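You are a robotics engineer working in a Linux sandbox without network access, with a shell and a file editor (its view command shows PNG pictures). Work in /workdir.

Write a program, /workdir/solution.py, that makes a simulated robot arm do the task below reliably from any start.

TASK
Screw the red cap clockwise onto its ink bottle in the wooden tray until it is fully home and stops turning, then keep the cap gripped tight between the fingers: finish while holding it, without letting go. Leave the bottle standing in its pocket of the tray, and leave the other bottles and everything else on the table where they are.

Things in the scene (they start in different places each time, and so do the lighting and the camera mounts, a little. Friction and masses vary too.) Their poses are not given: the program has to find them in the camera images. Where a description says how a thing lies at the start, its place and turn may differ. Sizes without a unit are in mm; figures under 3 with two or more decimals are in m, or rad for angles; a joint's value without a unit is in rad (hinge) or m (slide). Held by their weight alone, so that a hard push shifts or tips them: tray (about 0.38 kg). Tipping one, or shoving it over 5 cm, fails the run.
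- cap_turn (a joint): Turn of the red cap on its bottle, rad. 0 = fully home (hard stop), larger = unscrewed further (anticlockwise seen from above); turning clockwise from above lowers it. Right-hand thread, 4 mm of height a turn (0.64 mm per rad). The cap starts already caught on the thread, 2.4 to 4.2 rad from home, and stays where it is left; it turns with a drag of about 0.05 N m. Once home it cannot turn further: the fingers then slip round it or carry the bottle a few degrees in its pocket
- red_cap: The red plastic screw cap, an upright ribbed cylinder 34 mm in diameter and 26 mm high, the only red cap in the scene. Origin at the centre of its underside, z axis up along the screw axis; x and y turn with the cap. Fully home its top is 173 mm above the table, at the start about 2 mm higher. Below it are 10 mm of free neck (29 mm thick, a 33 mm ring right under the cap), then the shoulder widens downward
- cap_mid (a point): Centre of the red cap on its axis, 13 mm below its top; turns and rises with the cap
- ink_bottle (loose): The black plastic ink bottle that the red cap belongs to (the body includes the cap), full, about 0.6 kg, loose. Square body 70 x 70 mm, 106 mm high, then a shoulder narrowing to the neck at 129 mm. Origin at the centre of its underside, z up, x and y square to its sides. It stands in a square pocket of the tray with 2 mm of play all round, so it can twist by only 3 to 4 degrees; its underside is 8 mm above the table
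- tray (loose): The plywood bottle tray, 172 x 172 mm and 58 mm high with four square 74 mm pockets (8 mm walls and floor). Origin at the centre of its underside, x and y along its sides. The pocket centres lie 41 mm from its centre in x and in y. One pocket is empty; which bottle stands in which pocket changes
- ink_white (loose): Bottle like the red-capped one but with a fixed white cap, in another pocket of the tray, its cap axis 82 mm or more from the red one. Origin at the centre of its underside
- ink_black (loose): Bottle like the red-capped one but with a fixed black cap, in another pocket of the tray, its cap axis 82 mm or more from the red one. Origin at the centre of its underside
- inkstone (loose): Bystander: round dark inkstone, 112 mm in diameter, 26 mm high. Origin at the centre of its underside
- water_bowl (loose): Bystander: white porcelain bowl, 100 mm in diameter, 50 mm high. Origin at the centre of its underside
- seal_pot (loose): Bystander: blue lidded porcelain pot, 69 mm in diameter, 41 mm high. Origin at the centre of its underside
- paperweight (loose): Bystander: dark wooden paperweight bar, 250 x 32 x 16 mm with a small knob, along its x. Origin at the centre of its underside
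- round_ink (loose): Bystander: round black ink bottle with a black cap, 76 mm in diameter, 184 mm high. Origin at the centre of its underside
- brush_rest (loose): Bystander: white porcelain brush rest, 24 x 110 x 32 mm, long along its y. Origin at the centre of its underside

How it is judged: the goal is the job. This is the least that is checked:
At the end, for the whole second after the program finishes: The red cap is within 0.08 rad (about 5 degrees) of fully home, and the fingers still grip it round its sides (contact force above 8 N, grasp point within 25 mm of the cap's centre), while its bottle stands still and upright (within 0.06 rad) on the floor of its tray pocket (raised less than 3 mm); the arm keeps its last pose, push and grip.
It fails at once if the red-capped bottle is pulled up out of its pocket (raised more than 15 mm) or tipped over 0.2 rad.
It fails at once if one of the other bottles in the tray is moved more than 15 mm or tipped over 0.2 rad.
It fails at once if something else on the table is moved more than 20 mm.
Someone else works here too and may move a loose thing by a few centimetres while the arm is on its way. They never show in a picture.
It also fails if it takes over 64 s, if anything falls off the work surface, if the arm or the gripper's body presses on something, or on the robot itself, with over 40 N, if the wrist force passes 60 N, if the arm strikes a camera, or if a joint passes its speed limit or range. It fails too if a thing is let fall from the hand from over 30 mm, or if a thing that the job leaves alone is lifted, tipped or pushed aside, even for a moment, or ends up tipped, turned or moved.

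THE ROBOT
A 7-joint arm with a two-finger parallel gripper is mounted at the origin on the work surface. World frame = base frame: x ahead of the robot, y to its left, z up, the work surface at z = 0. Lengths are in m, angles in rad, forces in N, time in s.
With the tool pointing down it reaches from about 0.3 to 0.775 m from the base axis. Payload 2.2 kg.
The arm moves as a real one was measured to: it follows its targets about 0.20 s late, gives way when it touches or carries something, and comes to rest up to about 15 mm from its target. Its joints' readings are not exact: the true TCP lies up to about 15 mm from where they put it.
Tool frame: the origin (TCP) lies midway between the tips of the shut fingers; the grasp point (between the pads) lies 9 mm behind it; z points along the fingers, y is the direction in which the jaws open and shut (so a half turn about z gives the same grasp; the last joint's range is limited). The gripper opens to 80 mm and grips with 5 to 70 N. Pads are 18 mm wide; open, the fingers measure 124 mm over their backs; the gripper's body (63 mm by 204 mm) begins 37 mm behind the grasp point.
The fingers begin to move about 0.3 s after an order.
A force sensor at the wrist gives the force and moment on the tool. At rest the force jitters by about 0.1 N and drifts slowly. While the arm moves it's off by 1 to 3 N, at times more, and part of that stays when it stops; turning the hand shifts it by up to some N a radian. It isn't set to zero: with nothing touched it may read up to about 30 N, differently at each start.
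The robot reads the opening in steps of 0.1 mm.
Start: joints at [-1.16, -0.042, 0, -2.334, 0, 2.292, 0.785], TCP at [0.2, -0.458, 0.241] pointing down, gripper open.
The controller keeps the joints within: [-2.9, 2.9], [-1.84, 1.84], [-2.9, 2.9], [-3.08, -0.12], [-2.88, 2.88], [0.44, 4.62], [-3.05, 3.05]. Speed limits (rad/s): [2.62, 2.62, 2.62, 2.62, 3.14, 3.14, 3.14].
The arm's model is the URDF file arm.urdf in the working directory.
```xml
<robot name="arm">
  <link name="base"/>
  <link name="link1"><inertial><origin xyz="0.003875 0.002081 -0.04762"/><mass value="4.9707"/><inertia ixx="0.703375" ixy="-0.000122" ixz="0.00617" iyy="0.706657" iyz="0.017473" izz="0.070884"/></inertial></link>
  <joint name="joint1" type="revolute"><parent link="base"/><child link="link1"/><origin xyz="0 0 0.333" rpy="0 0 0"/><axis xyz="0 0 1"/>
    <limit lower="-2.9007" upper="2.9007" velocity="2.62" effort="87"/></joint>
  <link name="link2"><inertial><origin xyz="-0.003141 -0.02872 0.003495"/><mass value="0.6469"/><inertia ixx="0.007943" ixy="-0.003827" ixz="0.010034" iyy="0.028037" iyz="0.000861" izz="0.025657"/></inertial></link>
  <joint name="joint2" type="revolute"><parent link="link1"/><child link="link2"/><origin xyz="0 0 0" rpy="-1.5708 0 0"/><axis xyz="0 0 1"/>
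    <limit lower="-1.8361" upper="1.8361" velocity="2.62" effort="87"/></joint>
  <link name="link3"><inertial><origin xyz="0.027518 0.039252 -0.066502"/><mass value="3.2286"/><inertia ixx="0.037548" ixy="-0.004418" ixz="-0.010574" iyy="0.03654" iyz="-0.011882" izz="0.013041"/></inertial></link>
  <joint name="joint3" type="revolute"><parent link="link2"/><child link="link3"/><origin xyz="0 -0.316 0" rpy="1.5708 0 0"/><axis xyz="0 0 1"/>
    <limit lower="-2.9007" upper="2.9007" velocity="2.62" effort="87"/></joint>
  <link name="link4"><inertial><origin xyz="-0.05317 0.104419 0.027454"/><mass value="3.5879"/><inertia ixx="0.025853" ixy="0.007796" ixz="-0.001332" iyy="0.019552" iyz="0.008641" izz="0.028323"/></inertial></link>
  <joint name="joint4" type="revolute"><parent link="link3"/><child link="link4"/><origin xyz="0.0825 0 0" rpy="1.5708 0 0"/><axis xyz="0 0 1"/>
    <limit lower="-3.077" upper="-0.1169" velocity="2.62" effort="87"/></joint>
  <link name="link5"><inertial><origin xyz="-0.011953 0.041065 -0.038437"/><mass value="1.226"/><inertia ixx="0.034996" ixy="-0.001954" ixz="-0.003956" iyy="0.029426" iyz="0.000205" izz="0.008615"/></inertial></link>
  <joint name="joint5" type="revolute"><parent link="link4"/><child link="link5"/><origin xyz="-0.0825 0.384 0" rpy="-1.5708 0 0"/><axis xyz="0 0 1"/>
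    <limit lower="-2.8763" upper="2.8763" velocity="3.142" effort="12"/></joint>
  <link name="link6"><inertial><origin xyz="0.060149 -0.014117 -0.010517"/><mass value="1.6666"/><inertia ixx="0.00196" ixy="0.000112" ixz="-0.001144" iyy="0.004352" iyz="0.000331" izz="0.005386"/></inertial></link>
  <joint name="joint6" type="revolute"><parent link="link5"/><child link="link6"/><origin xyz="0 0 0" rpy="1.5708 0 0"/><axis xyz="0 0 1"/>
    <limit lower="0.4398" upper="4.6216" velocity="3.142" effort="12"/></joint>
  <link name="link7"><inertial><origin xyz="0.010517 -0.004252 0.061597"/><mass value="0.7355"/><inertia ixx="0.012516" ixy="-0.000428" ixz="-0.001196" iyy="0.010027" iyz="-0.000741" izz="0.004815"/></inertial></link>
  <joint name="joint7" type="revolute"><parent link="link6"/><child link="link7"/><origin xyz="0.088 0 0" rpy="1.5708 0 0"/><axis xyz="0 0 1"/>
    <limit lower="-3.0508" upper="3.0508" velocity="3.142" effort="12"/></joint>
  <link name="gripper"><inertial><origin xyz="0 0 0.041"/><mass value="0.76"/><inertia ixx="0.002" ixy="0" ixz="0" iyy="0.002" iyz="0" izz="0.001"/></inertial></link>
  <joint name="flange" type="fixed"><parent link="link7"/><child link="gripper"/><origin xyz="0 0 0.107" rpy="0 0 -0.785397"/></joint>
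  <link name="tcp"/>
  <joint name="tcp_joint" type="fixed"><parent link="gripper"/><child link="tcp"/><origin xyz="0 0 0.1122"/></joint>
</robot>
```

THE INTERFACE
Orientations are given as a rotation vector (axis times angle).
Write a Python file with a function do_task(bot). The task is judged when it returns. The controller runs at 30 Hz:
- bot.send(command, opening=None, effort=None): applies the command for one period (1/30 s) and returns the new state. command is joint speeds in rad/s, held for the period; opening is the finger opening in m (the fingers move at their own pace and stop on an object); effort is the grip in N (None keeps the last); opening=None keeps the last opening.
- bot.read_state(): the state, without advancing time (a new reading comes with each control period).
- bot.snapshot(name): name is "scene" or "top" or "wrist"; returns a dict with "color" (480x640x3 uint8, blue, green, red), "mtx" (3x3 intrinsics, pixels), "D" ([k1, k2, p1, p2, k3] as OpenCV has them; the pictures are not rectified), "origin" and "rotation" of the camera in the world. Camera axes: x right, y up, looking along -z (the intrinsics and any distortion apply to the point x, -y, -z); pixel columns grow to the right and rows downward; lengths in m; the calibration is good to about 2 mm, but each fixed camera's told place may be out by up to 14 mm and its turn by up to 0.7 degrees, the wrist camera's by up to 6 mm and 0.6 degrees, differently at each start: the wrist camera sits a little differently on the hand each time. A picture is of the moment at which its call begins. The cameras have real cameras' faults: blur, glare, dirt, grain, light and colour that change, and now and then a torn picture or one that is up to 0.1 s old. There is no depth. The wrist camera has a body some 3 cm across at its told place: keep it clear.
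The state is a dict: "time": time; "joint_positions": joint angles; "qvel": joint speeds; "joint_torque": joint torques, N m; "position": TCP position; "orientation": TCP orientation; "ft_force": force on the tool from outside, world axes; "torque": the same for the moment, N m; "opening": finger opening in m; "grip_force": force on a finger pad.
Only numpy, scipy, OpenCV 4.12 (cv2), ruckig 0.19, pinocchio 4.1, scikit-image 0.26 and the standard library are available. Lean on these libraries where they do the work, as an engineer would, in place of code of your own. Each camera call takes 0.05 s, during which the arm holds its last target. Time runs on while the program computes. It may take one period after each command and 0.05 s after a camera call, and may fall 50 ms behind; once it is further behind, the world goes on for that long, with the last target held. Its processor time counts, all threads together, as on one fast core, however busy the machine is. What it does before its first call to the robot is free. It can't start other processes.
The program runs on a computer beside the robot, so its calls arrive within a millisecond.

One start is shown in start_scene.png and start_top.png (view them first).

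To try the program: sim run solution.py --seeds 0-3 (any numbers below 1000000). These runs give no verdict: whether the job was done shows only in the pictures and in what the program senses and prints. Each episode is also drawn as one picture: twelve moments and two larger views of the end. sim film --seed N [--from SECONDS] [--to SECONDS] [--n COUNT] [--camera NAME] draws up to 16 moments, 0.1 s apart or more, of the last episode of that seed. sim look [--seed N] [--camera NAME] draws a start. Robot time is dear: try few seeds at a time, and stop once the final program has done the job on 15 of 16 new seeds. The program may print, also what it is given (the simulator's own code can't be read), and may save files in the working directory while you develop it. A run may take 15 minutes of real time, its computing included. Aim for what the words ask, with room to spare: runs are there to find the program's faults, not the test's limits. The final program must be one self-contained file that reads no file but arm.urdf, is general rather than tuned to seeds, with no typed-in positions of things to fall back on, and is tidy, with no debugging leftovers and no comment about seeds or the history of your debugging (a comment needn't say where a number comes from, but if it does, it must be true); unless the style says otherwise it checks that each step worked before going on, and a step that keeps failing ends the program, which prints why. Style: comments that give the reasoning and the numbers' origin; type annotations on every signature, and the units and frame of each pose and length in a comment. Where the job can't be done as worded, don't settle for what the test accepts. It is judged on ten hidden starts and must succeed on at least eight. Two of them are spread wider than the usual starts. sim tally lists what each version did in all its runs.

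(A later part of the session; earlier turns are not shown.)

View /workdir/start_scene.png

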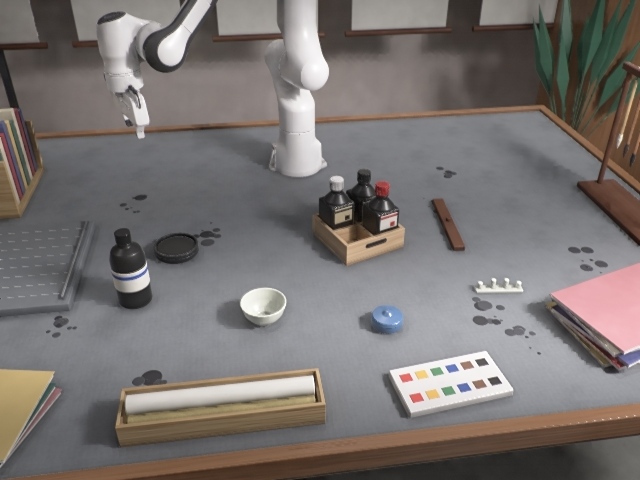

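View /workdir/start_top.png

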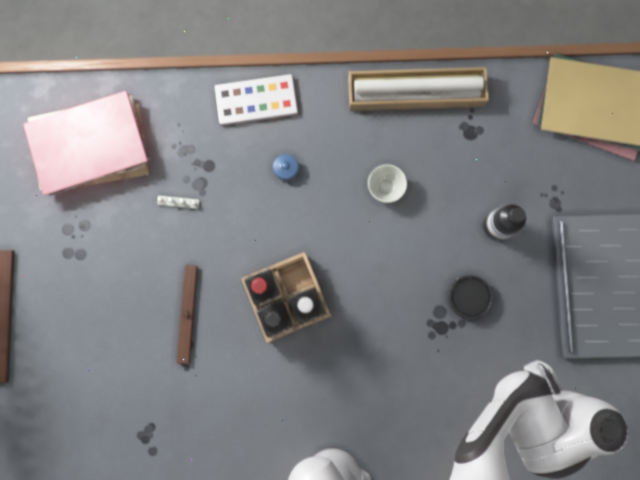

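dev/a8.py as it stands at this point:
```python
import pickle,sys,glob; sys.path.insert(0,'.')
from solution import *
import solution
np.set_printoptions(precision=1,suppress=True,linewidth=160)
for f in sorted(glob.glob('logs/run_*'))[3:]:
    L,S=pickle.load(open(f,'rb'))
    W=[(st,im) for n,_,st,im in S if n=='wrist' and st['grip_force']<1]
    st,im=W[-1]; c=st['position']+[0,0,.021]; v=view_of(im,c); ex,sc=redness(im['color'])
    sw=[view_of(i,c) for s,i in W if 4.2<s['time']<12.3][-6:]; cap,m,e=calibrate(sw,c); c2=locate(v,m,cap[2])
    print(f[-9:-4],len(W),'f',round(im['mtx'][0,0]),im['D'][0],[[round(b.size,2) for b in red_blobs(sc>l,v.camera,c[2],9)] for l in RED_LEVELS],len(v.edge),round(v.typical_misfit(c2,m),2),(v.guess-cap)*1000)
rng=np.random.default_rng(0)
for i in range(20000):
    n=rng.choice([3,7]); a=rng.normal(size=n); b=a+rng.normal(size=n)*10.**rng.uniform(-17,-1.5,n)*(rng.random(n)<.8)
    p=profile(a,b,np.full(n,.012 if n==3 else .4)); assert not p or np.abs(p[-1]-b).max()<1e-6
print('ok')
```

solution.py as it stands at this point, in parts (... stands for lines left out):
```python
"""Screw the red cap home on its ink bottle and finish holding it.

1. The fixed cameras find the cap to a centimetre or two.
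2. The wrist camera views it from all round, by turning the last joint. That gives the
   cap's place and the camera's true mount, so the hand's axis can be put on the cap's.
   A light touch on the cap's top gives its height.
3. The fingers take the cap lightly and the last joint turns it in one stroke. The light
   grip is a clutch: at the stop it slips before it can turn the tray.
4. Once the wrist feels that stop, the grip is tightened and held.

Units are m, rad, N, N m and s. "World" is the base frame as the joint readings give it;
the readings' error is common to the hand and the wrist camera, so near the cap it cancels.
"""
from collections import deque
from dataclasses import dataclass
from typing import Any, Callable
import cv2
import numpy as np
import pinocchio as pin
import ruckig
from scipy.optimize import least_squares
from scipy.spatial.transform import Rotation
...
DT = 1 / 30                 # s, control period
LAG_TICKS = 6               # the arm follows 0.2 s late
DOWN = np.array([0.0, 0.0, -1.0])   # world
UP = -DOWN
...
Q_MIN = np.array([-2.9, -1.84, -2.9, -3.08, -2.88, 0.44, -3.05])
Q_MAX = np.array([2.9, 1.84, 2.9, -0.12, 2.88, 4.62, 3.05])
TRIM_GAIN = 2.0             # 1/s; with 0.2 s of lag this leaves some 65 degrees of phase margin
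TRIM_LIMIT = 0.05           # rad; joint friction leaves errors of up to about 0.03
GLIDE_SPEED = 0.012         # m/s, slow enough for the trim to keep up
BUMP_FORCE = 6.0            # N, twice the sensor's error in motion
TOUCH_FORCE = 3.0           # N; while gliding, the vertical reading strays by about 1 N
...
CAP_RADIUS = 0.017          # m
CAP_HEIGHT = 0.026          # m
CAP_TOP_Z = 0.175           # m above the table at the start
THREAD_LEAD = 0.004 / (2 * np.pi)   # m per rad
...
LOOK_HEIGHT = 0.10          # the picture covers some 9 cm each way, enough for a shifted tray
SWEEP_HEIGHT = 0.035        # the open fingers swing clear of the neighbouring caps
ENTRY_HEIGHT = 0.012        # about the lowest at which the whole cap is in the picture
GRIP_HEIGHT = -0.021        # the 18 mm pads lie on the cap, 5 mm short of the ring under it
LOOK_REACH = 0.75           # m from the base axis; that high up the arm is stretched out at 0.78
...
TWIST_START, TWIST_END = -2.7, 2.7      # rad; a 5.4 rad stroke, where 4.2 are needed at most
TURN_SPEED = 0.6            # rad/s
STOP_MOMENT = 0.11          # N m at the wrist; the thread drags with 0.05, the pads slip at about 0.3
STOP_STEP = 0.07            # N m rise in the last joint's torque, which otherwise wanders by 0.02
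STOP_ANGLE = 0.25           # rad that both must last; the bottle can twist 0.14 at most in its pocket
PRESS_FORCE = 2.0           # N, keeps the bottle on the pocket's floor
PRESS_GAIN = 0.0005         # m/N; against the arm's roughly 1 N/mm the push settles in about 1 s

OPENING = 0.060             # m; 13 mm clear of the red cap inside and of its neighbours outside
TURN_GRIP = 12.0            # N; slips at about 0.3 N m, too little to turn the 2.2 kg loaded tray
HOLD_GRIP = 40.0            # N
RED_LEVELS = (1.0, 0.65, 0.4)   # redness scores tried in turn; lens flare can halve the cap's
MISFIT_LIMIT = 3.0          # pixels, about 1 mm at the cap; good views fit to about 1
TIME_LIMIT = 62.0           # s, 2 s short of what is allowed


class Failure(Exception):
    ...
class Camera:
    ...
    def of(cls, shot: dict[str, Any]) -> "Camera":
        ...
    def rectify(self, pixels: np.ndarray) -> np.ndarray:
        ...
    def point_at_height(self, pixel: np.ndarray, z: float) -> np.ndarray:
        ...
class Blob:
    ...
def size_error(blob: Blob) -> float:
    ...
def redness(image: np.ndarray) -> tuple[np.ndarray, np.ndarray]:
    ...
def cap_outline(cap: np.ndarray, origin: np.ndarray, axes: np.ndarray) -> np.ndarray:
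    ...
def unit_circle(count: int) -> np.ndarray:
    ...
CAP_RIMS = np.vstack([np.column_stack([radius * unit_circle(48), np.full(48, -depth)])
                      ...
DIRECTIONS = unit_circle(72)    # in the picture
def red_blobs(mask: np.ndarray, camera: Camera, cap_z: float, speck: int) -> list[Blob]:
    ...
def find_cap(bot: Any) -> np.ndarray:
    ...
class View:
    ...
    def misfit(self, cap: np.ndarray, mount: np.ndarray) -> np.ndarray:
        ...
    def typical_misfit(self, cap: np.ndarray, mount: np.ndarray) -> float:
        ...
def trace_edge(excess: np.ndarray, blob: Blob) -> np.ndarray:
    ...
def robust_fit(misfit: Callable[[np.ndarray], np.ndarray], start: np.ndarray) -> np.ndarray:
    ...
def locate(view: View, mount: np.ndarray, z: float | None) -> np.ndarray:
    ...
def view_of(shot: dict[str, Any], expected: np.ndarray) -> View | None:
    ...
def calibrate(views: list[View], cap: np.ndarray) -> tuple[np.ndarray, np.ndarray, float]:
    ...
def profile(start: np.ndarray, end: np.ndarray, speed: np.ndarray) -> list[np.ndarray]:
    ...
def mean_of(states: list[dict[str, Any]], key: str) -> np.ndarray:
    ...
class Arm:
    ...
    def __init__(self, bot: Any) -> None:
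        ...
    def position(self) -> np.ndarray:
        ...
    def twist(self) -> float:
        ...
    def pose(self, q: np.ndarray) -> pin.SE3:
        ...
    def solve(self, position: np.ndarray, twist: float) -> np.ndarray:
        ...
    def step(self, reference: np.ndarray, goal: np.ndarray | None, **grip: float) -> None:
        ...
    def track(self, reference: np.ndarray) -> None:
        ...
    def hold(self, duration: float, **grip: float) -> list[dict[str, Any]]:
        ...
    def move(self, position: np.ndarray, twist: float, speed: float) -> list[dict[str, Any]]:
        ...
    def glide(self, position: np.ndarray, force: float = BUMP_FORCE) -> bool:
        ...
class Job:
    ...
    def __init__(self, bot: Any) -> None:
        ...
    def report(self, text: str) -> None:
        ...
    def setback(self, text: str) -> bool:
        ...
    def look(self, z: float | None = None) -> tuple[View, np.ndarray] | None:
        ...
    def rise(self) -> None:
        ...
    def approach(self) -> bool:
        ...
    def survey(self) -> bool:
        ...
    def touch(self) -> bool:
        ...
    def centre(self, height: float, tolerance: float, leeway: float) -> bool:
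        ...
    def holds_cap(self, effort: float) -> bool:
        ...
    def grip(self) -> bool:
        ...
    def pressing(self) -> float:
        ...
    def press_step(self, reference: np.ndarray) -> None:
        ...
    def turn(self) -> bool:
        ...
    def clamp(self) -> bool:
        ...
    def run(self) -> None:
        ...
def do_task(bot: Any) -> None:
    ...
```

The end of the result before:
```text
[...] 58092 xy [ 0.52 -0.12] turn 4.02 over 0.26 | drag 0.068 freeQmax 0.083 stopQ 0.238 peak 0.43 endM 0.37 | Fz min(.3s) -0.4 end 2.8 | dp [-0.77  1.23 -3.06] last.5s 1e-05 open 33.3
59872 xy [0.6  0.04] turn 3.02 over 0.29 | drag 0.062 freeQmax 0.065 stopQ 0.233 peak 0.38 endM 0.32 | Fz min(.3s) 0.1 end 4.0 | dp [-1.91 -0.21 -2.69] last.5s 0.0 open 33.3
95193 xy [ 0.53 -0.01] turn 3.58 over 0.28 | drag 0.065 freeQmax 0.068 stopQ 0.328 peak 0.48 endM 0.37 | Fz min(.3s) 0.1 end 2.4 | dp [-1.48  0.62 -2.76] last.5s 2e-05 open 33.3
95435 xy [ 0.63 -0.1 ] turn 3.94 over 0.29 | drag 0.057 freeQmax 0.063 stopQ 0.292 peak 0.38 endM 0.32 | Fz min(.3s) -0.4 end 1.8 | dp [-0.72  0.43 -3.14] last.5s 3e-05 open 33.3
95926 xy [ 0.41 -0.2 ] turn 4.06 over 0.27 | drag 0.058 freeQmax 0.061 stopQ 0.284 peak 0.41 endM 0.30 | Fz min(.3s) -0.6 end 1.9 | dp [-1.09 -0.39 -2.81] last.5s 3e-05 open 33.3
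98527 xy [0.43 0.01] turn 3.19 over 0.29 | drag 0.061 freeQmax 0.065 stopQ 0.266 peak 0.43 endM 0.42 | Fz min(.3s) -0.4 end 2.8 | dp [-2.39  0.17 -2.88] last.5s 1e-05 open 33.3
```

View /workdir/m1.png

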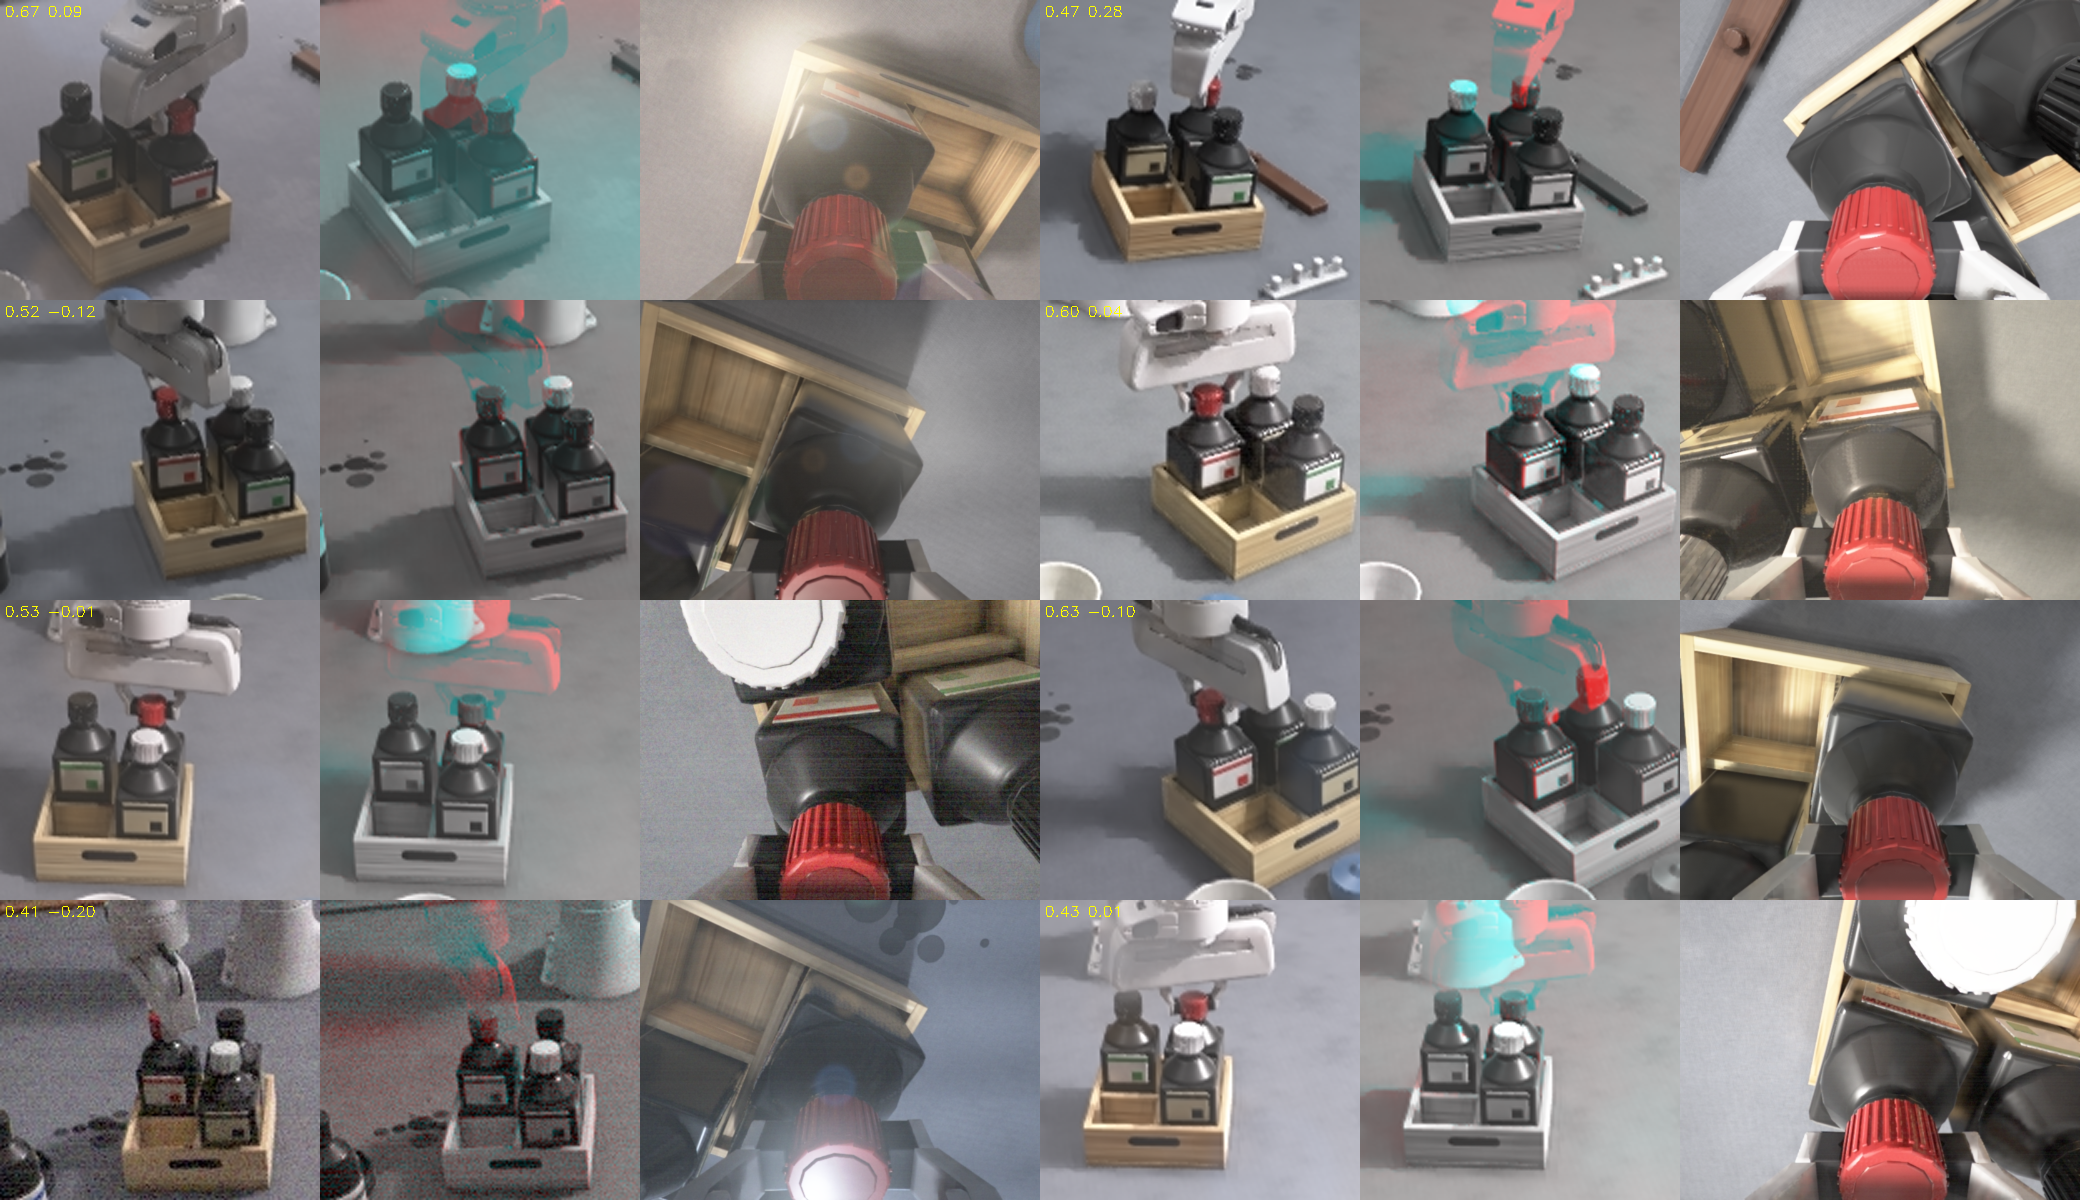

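```bash
cd /workdir; sim run solution.py --seeds 3000-3007 > dev/final.txt; grep -v "drawn\|printed" dev/final.txt; python3 - <<'E'
import cv2,numpy as np
F=[l.split()[-1] for l in open('dev/final.txt') if 'drawn' in l]; T=[]
for f in F:
    im=cv2.imread(f); a,b=im[:225,:300],im[450:675,900:]; ga,gb=[cv2.cvtColor(x,6) for x in(a,b)]
    T.append(np.hstack([cv2.resize(cv2.merge([ga,ga,gb]),(480,360),interpolation=cv2.INTER_CUBIC),cv2.resize(im[675:,:600],(480,360))]))
cv2.imwrite('m1.png',np.vstack([np.hstack(T[i:i+2]) for i in range(0,8,2)]))
E
md5sum solution.py; sim tally
```

View /workdir/m1.png

```text
seed 3000: ran (34.1 s)
  peaks (forces smoothed over 0.04 s; joint_speed as a share of its limit): {'wrist_N': 3.79, 'joint_speed': 0.62}
      3.4 s  cap found at [0.473 0.024 0.179] m
     11.8 s  cap at [0.4765 0.0242 0.1785] m, camera [-4.5 -0.1] mm off its told place, misfit 0.7 px
     16.2 s  the cap's top is +2.4 mm from where it was seen
     19.4 s  +12 mm from the cap's top, 1.1 mm off its axis
     23.1 s  -21 mm from the cap's top, 0.7 mm off its axis
     31.4 s  the cap stopped after about 3.78 rad, resisting with 0.20 N m
     32.8 s  cap home and held with 40 N, pressing down with 1.9 N
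seed 3001: ran (35.23 s)
  peaks (forces smoothed over 0.04 s; joint_speed as a share of its limit): {'wrist_N': 5.41, 'joint_speed': 0.62}
      3.6 s  cap found at [0.443 0.115 0.187] m
     11.9 s  cap at [0.4472 0.1127 0.1866] m, camera [-5.3 -2.3] mm off its told place, misfit 0.7 px
     17.1 s  the cap's top is -6.2 mm from where it was seen
     20.2 s  +12 mm from the cap's top, 1.6 mm off its axis
     23.9 s  -21 mm from the cap's top, 1.0 mm off its axis
     25.0 s  -21 mm from the cap's top, 0.4 mm off its axis
     32.5 s  the cap stopped after about 3.32 rad, resisting with 0.13 N m
     33.9 s  cap home and held with 40 N, pressing down with 2.7 N
seed 3002: ran (37.27 s)
  peaks (forces smoothed over 0.04 s; joint_speed as a share of its limit): {'wrist_N': 4.0, 'joint_speed': 0.62}
      3.4 s  cap found at [0.425 0.008 0.184] m
     11.8 s  cap at [0.4282 0.0079 0.1831] m, camera [-3.7 -0. ] mm off its told place, misfit 0.8 px
     16.7 s  the cap's top is -2.7 mm from where it was seen
     19.7 s  +12 mm from the cap's top, 1.9 mm off its axis
     23.4 s  -21 mm from the cap's top, 1.2 mm off its axis
     26.5 s  -21 mm from the cap's top, 0.3 mm off its axis
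     34.5 s  the cap stopped after about 3.66 rad, resisting with 0.24 N m
     36.0 s  cap home and held with 40 N, pressing down with 3.1 N
seed 3003: ran (36.9 s)
  peaks (forces smoothed over 0.04 s; joint_speed as a share of its limit): {'wrist_N': 4.12, 'joint_speed': 0.62}
      3.6 s  cap found at [0.653 0.194 0.184] m
     11.9 s  cap at [0.653  0.1892 0.1839] m, camera [-1.7 -4.8] mm off its told place, misfit 0.8 px
     16.7 s  the cap's top is -1.2 mm from where it was seen
     20.2 s  +12 mm from the cap's top, 1.0 mm off its axis
     24.1 s  -21 mm from the cap's top, 1.1 mm off its axis
     25.2 s  -21 mm from the cap's top, 0.3 mm off its axis
     34.2 s  the cap stopped after about 4.22 rad, resisting with 0.20 N m
     35.6 s  cap home and held with 40 N, pressing down with 1.7 N
seed 3004: ran (35.5 s)
  peaks (forces smoothed over 0.04 s; joint_speed as a share of its limit): {'wrist_N': 5.13, 'joint_speed': 0.62}
      3.7 s  cap found at [0.593 0.224 0.185] m
     12.1 s  cap at [0.595  0.2248 0.1838] m, camera [-3.  -0.8] mm off its told place, misfit 0.8 px
     17.0 s  the cap's top is -2.1 mm from where it was seen
     20.5 s  +12 mm from the cap's top, 0.8 mm off its axis
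     24.2 s  -21 mm from the cap's top, 1.0 mm off its axis
     25.4 s  -21 mm from the cap's top, 0.2 mm off its axis
     32.8 s  the cap stopped after about 3.26 rad, resisting with 0.17 N m
     34.2 s  cap home and held with 40 N, pressing down with 2.4 N
seed 3005: ran (35.63 s)
  peaks (forces smoothed over 0.04 s; joint_speed as a share of its limit): {'wrist_N': 3.71, 'joint_speed': 0.62}
      3.7 s  cap found at [0.575 0.231 0.188] m
     12.0 s  cap at [0.5764 0.231  0.187 ] m, camera [-2.5 -0.8] mm off its told place, misfit 0.8 px
     17.1 s  the cap's top is -4.8 mm from where it was seen
     20.4 s  +12 mm from the cap's top, 0.6 mm off its axis
     24.1 s  -21 mm from the cap's top, 0.7 mm off its axis
     32.9 s  the cap stopped after about 4.12 rad, resisting with 0.14 N m
     34.3 s  cap home and held with 40 N, pressing down with 1.4 N
seed 3006: ran (33.47 s)
  peaks (forces smoothed over 0.04 s; joint_speed as a share of its limit): {'wrist_N': 7.54, 'joint_speed': 0.62}
      3.4 s  cap found at [0.632 0.051 0.185] m
     11.7 s  cap at [0.6311 0.0517 0.1838] m, camera [0.  0.4] mm off its told place, misfit 0.8 px
     16.5 s  the cap's top is -2.3 mm from where it was seen
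     20.1 s  +12 mm from the cap's top, 1.0 mm off its axis
     23.8 s  -21 mm from the cap's top, 0.6 mm off its axis
     30.7 s  the cap stopped after about 2.98 rad, resisting with 0.25 N m
     32.2 s  cap home and held with 40 N, pressing down with 6.5 N
seed 3007: ran (34.73 s)
  peaks (forces smoothed over 0.04 s; joint_speed as a share of its limit): {'wrist_N': 7.57, 'joint_speed': 0.62}
      3.6 s  cap found at [0.539 0.136 0.185] m
     12.0 s  cap at [0.5405 0.1378 0.1831] m, camera [-2.3  0.8] mm off its told place, misfit 1.1 px
     16.7 s  the cap's top is -2.2 mm from where it was seen
     20.1 s  +12 mm from the cap's top, 0.9 mm off its axis
     23.8 s  -21 mm from the cap's top, 1.2 mm off its axis
     25.1 s  -21 mm from the cap's top, 0.3 mm off its axis
     32.0 s  the cap stopped after about 2.96 rad, resisting with 0.29 N m
     33.4 s  cap home and held with 40 N, pressing down with 5.2 N
8 run
9ea4dfb0e0f950e9fdd04bfd112bbc0d  solution.py
version 1, dev/probe.py: 1 runs, on seeds 1; peak wrist force 1 N, highest fall 0 mm, largest shift of a thing to be left alone 0 mm
version 2, dev/logged.py: 1 runs, on seeds 1; peak wrist force 6 N, highest fall 0 mm, largest shift of a thing to be left alone 0 mm
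version 3, dev/logged.py: 2 runs, on seeds 2-3; peak wrist force 5 N, highest fall 0 mm, largest shift of a thing to be left alone 0 mm
version 4, dev/logged.py: 3 runs, on seeds 2,4-5; peak wrist force 6 N, highest fall 0 mm, largest shift of a thing to be left alone 0 mm
version 5, dev/logged.py: 6 runs, on seeds 10,110,113,120,123,125; peak wrist force 9 N, highest fall 0 mm, largest shift of a thing to be left alone 1 mm
version 6, dev/shift11.py: 1 runs, on seeds 11; peak wrist force 4 N, highest fall 0 mm, largest shift of a thing to be left alone 0 mm
version 7, dev/shift12.py: 1 runs, on seeds 12; peak wrist force 4 N, highest fall 0 mm, largest shift of a thing to be left alone 0 mm
version 8, dev/shift13.py: 1 runs, on seeds 13; peak wrist force 4 N, highest fall 0 mm, largest shift of a thing to be left alone 0 mm
version 9, dev/logged.py: 8 runs, on seeds 2000-2007; peak wrist force 8 N, highest fall 0 mm, largest shift of a thing to be left alone 0 mm
version 10, solution.py as it stands: 8 runs, on seeds 3000-3007; peak wrist force 8 N, highest fall 0 mm, largest shift of a thing to be left alone 2 mm
```

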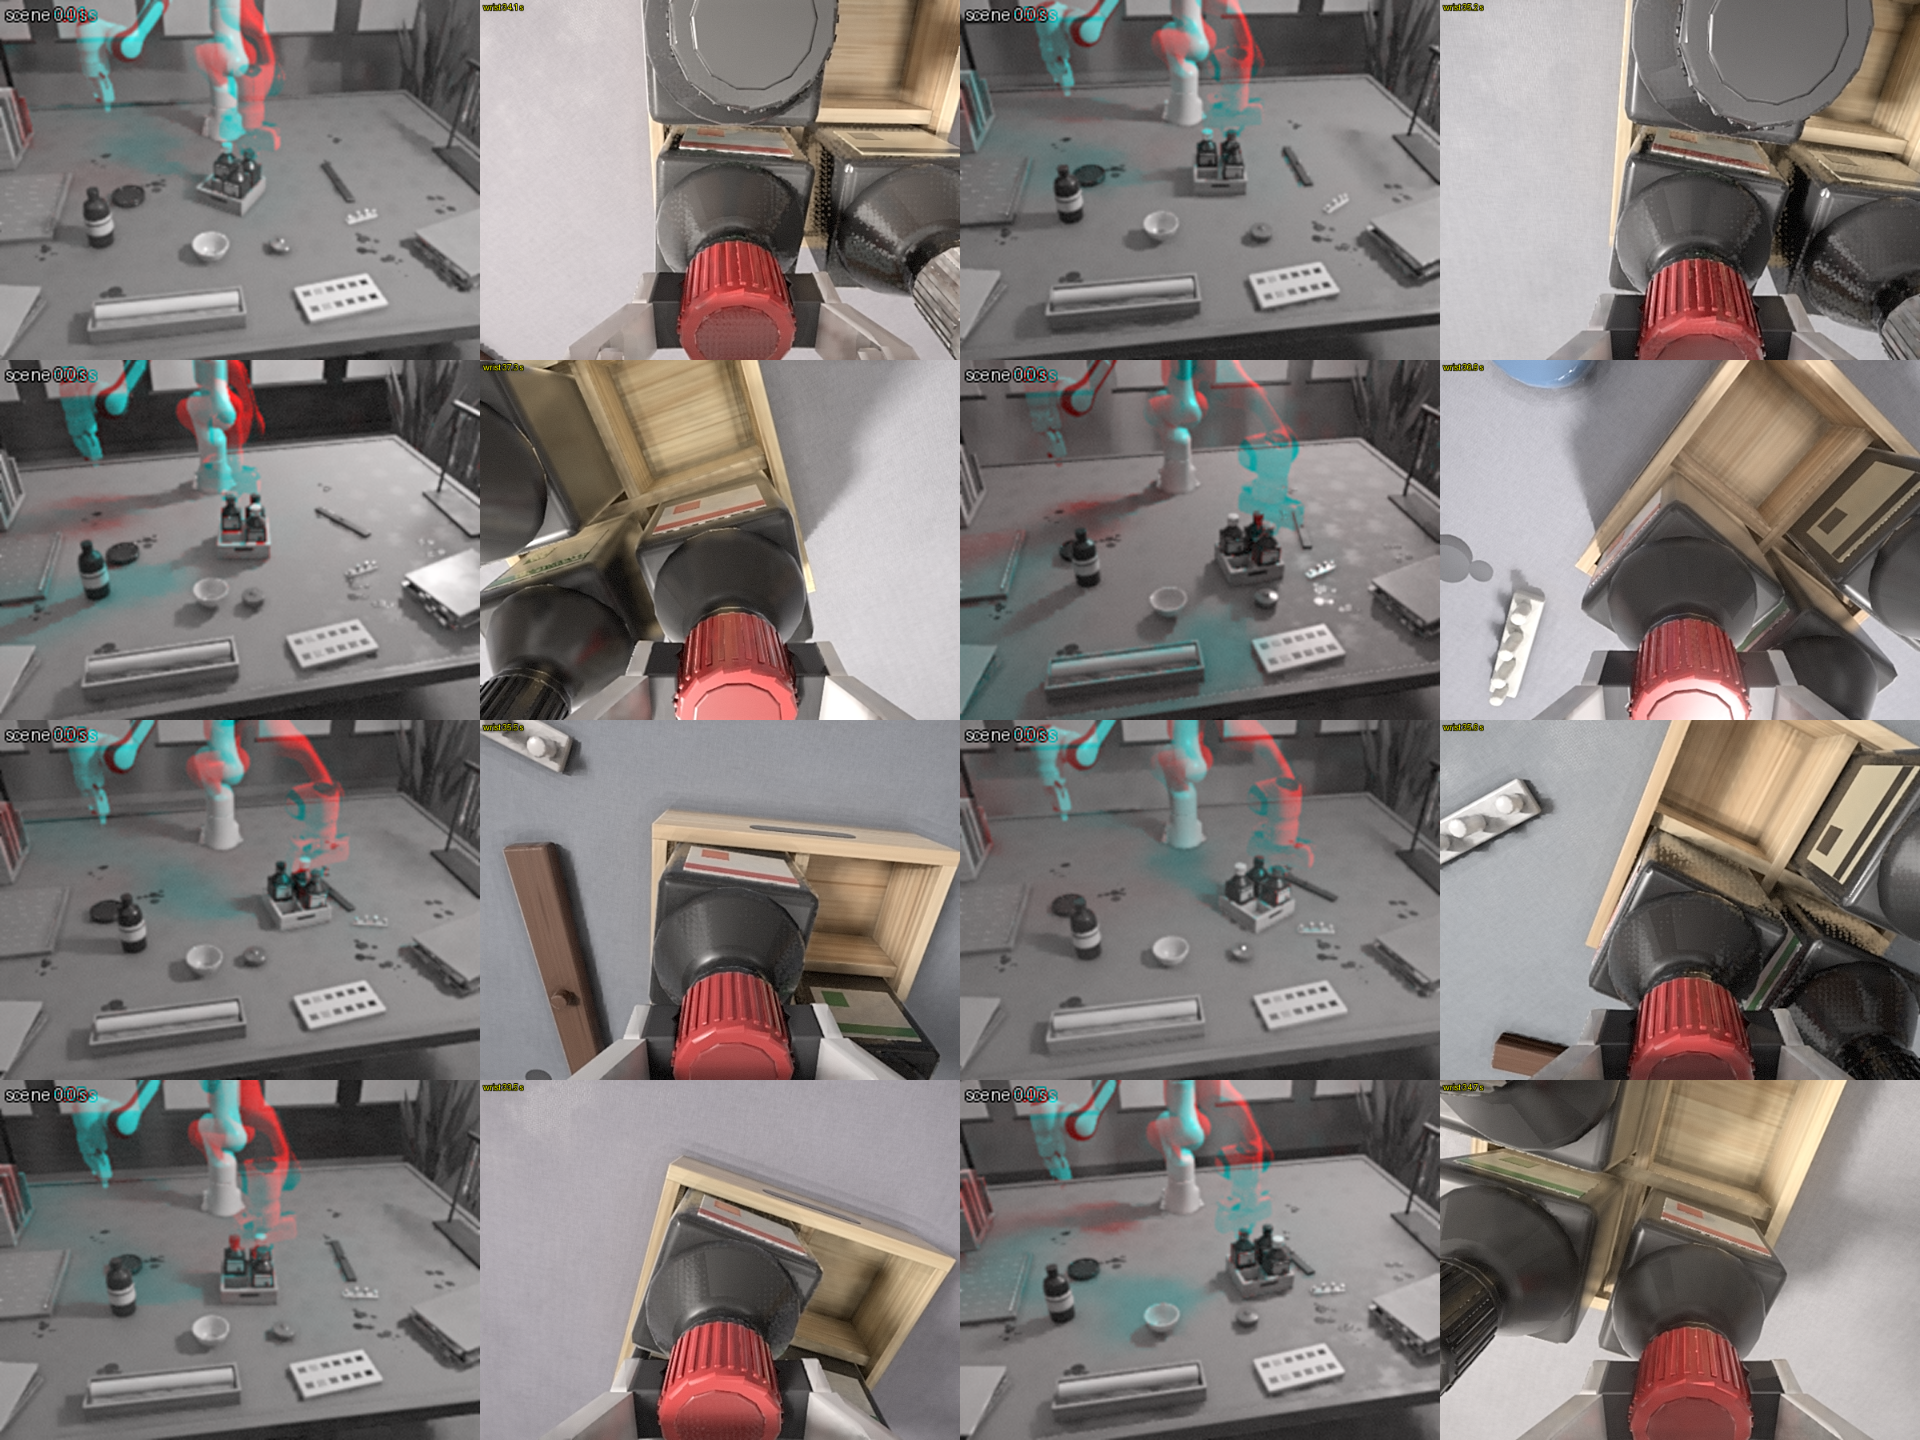

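```bash
cd /workdir; for s in $(seq 3000 3007); do sim film --seed $s --from 0 --to 40 --n 2 --camera scene; done > dev/f.txt; cat dev/f.txt | head -3; python3 - <<'E'
import cv2,numpy as np
F=[l.split()[-1] for l in open('dev/f.txt') if 'picture' in l]; T=[]
for f in F:
    im=cv2.imread(f); print(im.shape)
    w=im.shape[1]//2; a,b=im[:w*3//4,:w],im[:w*3//4,w:2*w]; ga,gb=[cv2.cvtColor(x,6) for x in(a,b)]; h=a.shape[0]
    T.append(cv2.resize(cv2.merge([ga,ga,gb])[int(.33*h):int(.68*h),int(.38*w):int(.7*w)],(500,410),interpolation=cv2.INTER_CUBIC))
cv2.imwrite('m1.png',np.vstack([np.hstack(T[:4]),np.hstack(T[4:])]))
E
```

View /workdir/m1.png

```text
picture: /workdir/pics/part_0_3000.png
picture: /workdir/pics/part_1_3001.png
picture: /workdir/pics/part_2_3002.png
(450, 1200, 3)
(450, 1200, 3)
(450, 1200, 3)
(450, 1200, 3)
(450, 1200, 3)
(450, 1200, 3)
(450, 1200, 3)
(450, 1200, 3)
```

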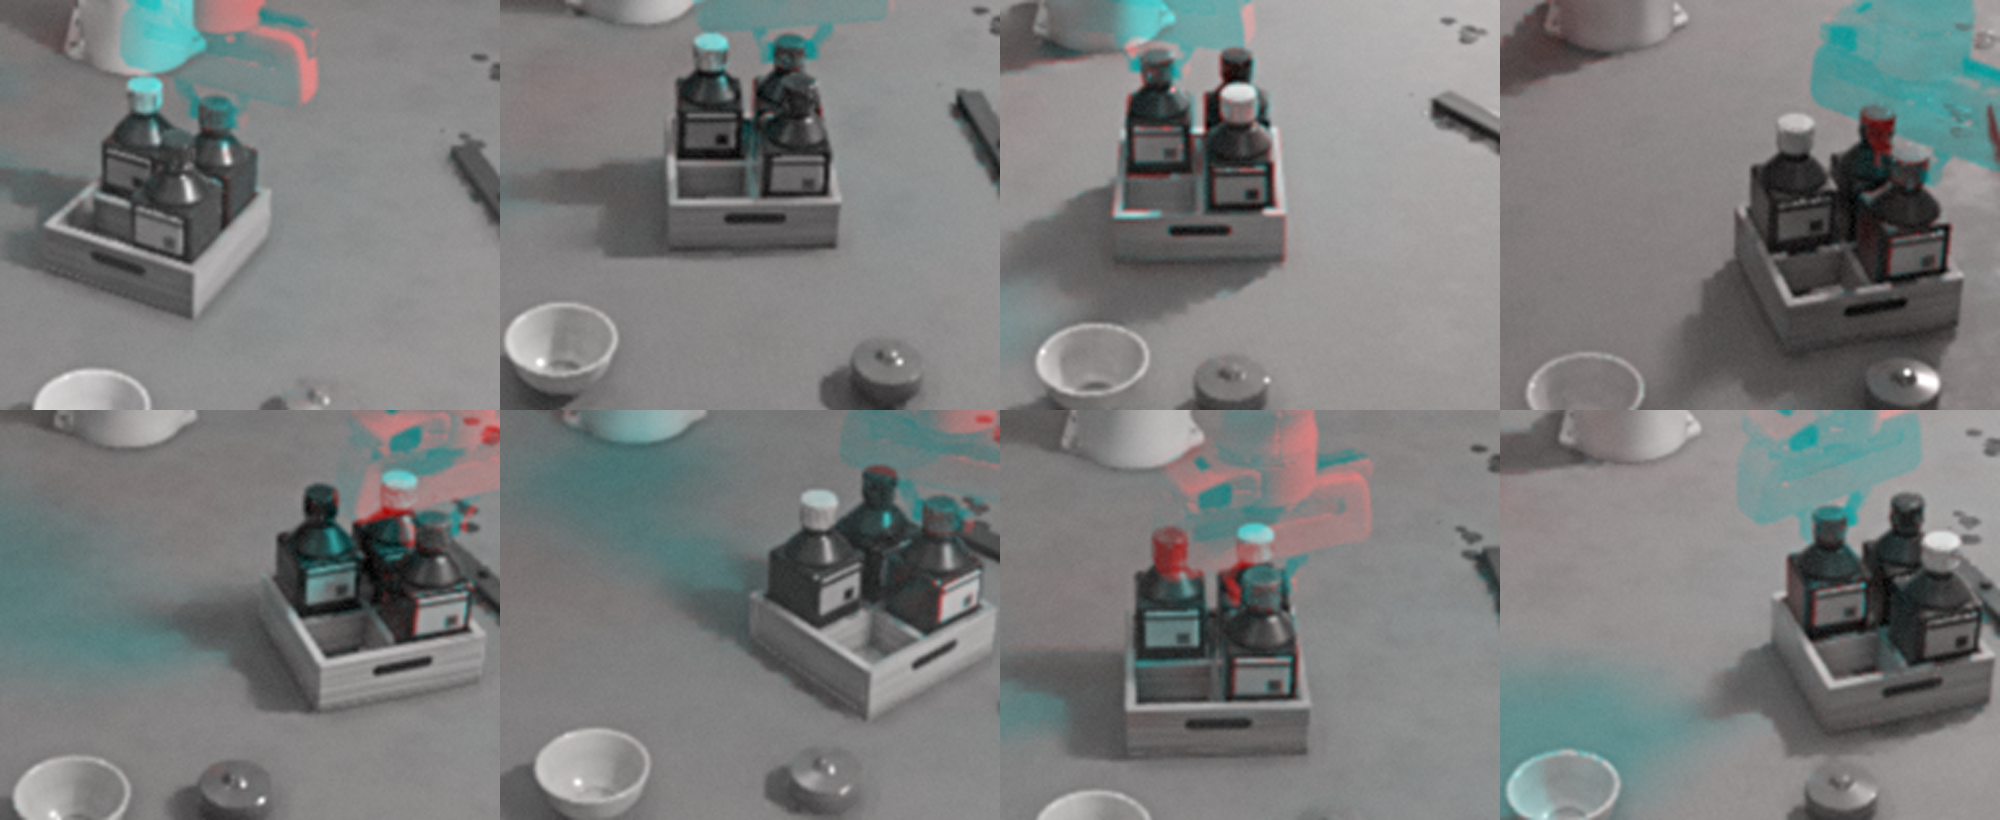

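```bash
cd /workdir; python3 - <<'E'
import ast
o=s=open('solution.py').read()
for a,b in (("at the stop it slips before it can turn the tray.","at the stop it slips, which limits the twist put on the tray."),
 ("slips at about 0.3 N m, too little to turn the 2.2 kg loaded tray","slips at about 0.3 N m: six times the drag, yet gentle on the tray")):
    assert a in s; s=s.replace(a,b)
open('solution.py','w').write(s)
d=lambda x:[ast.dump(n) for n in ast.parse(x).body[1:]]
print('code identical:',d(o)==d(s))
E
python3 -c "import solution"; rm -rf m1.png m2.png __pycache__; ls
```

```text
code identical: True
arm.urdf
dev
logs
pics
solution.py
start_scene.png
start_top.png
```

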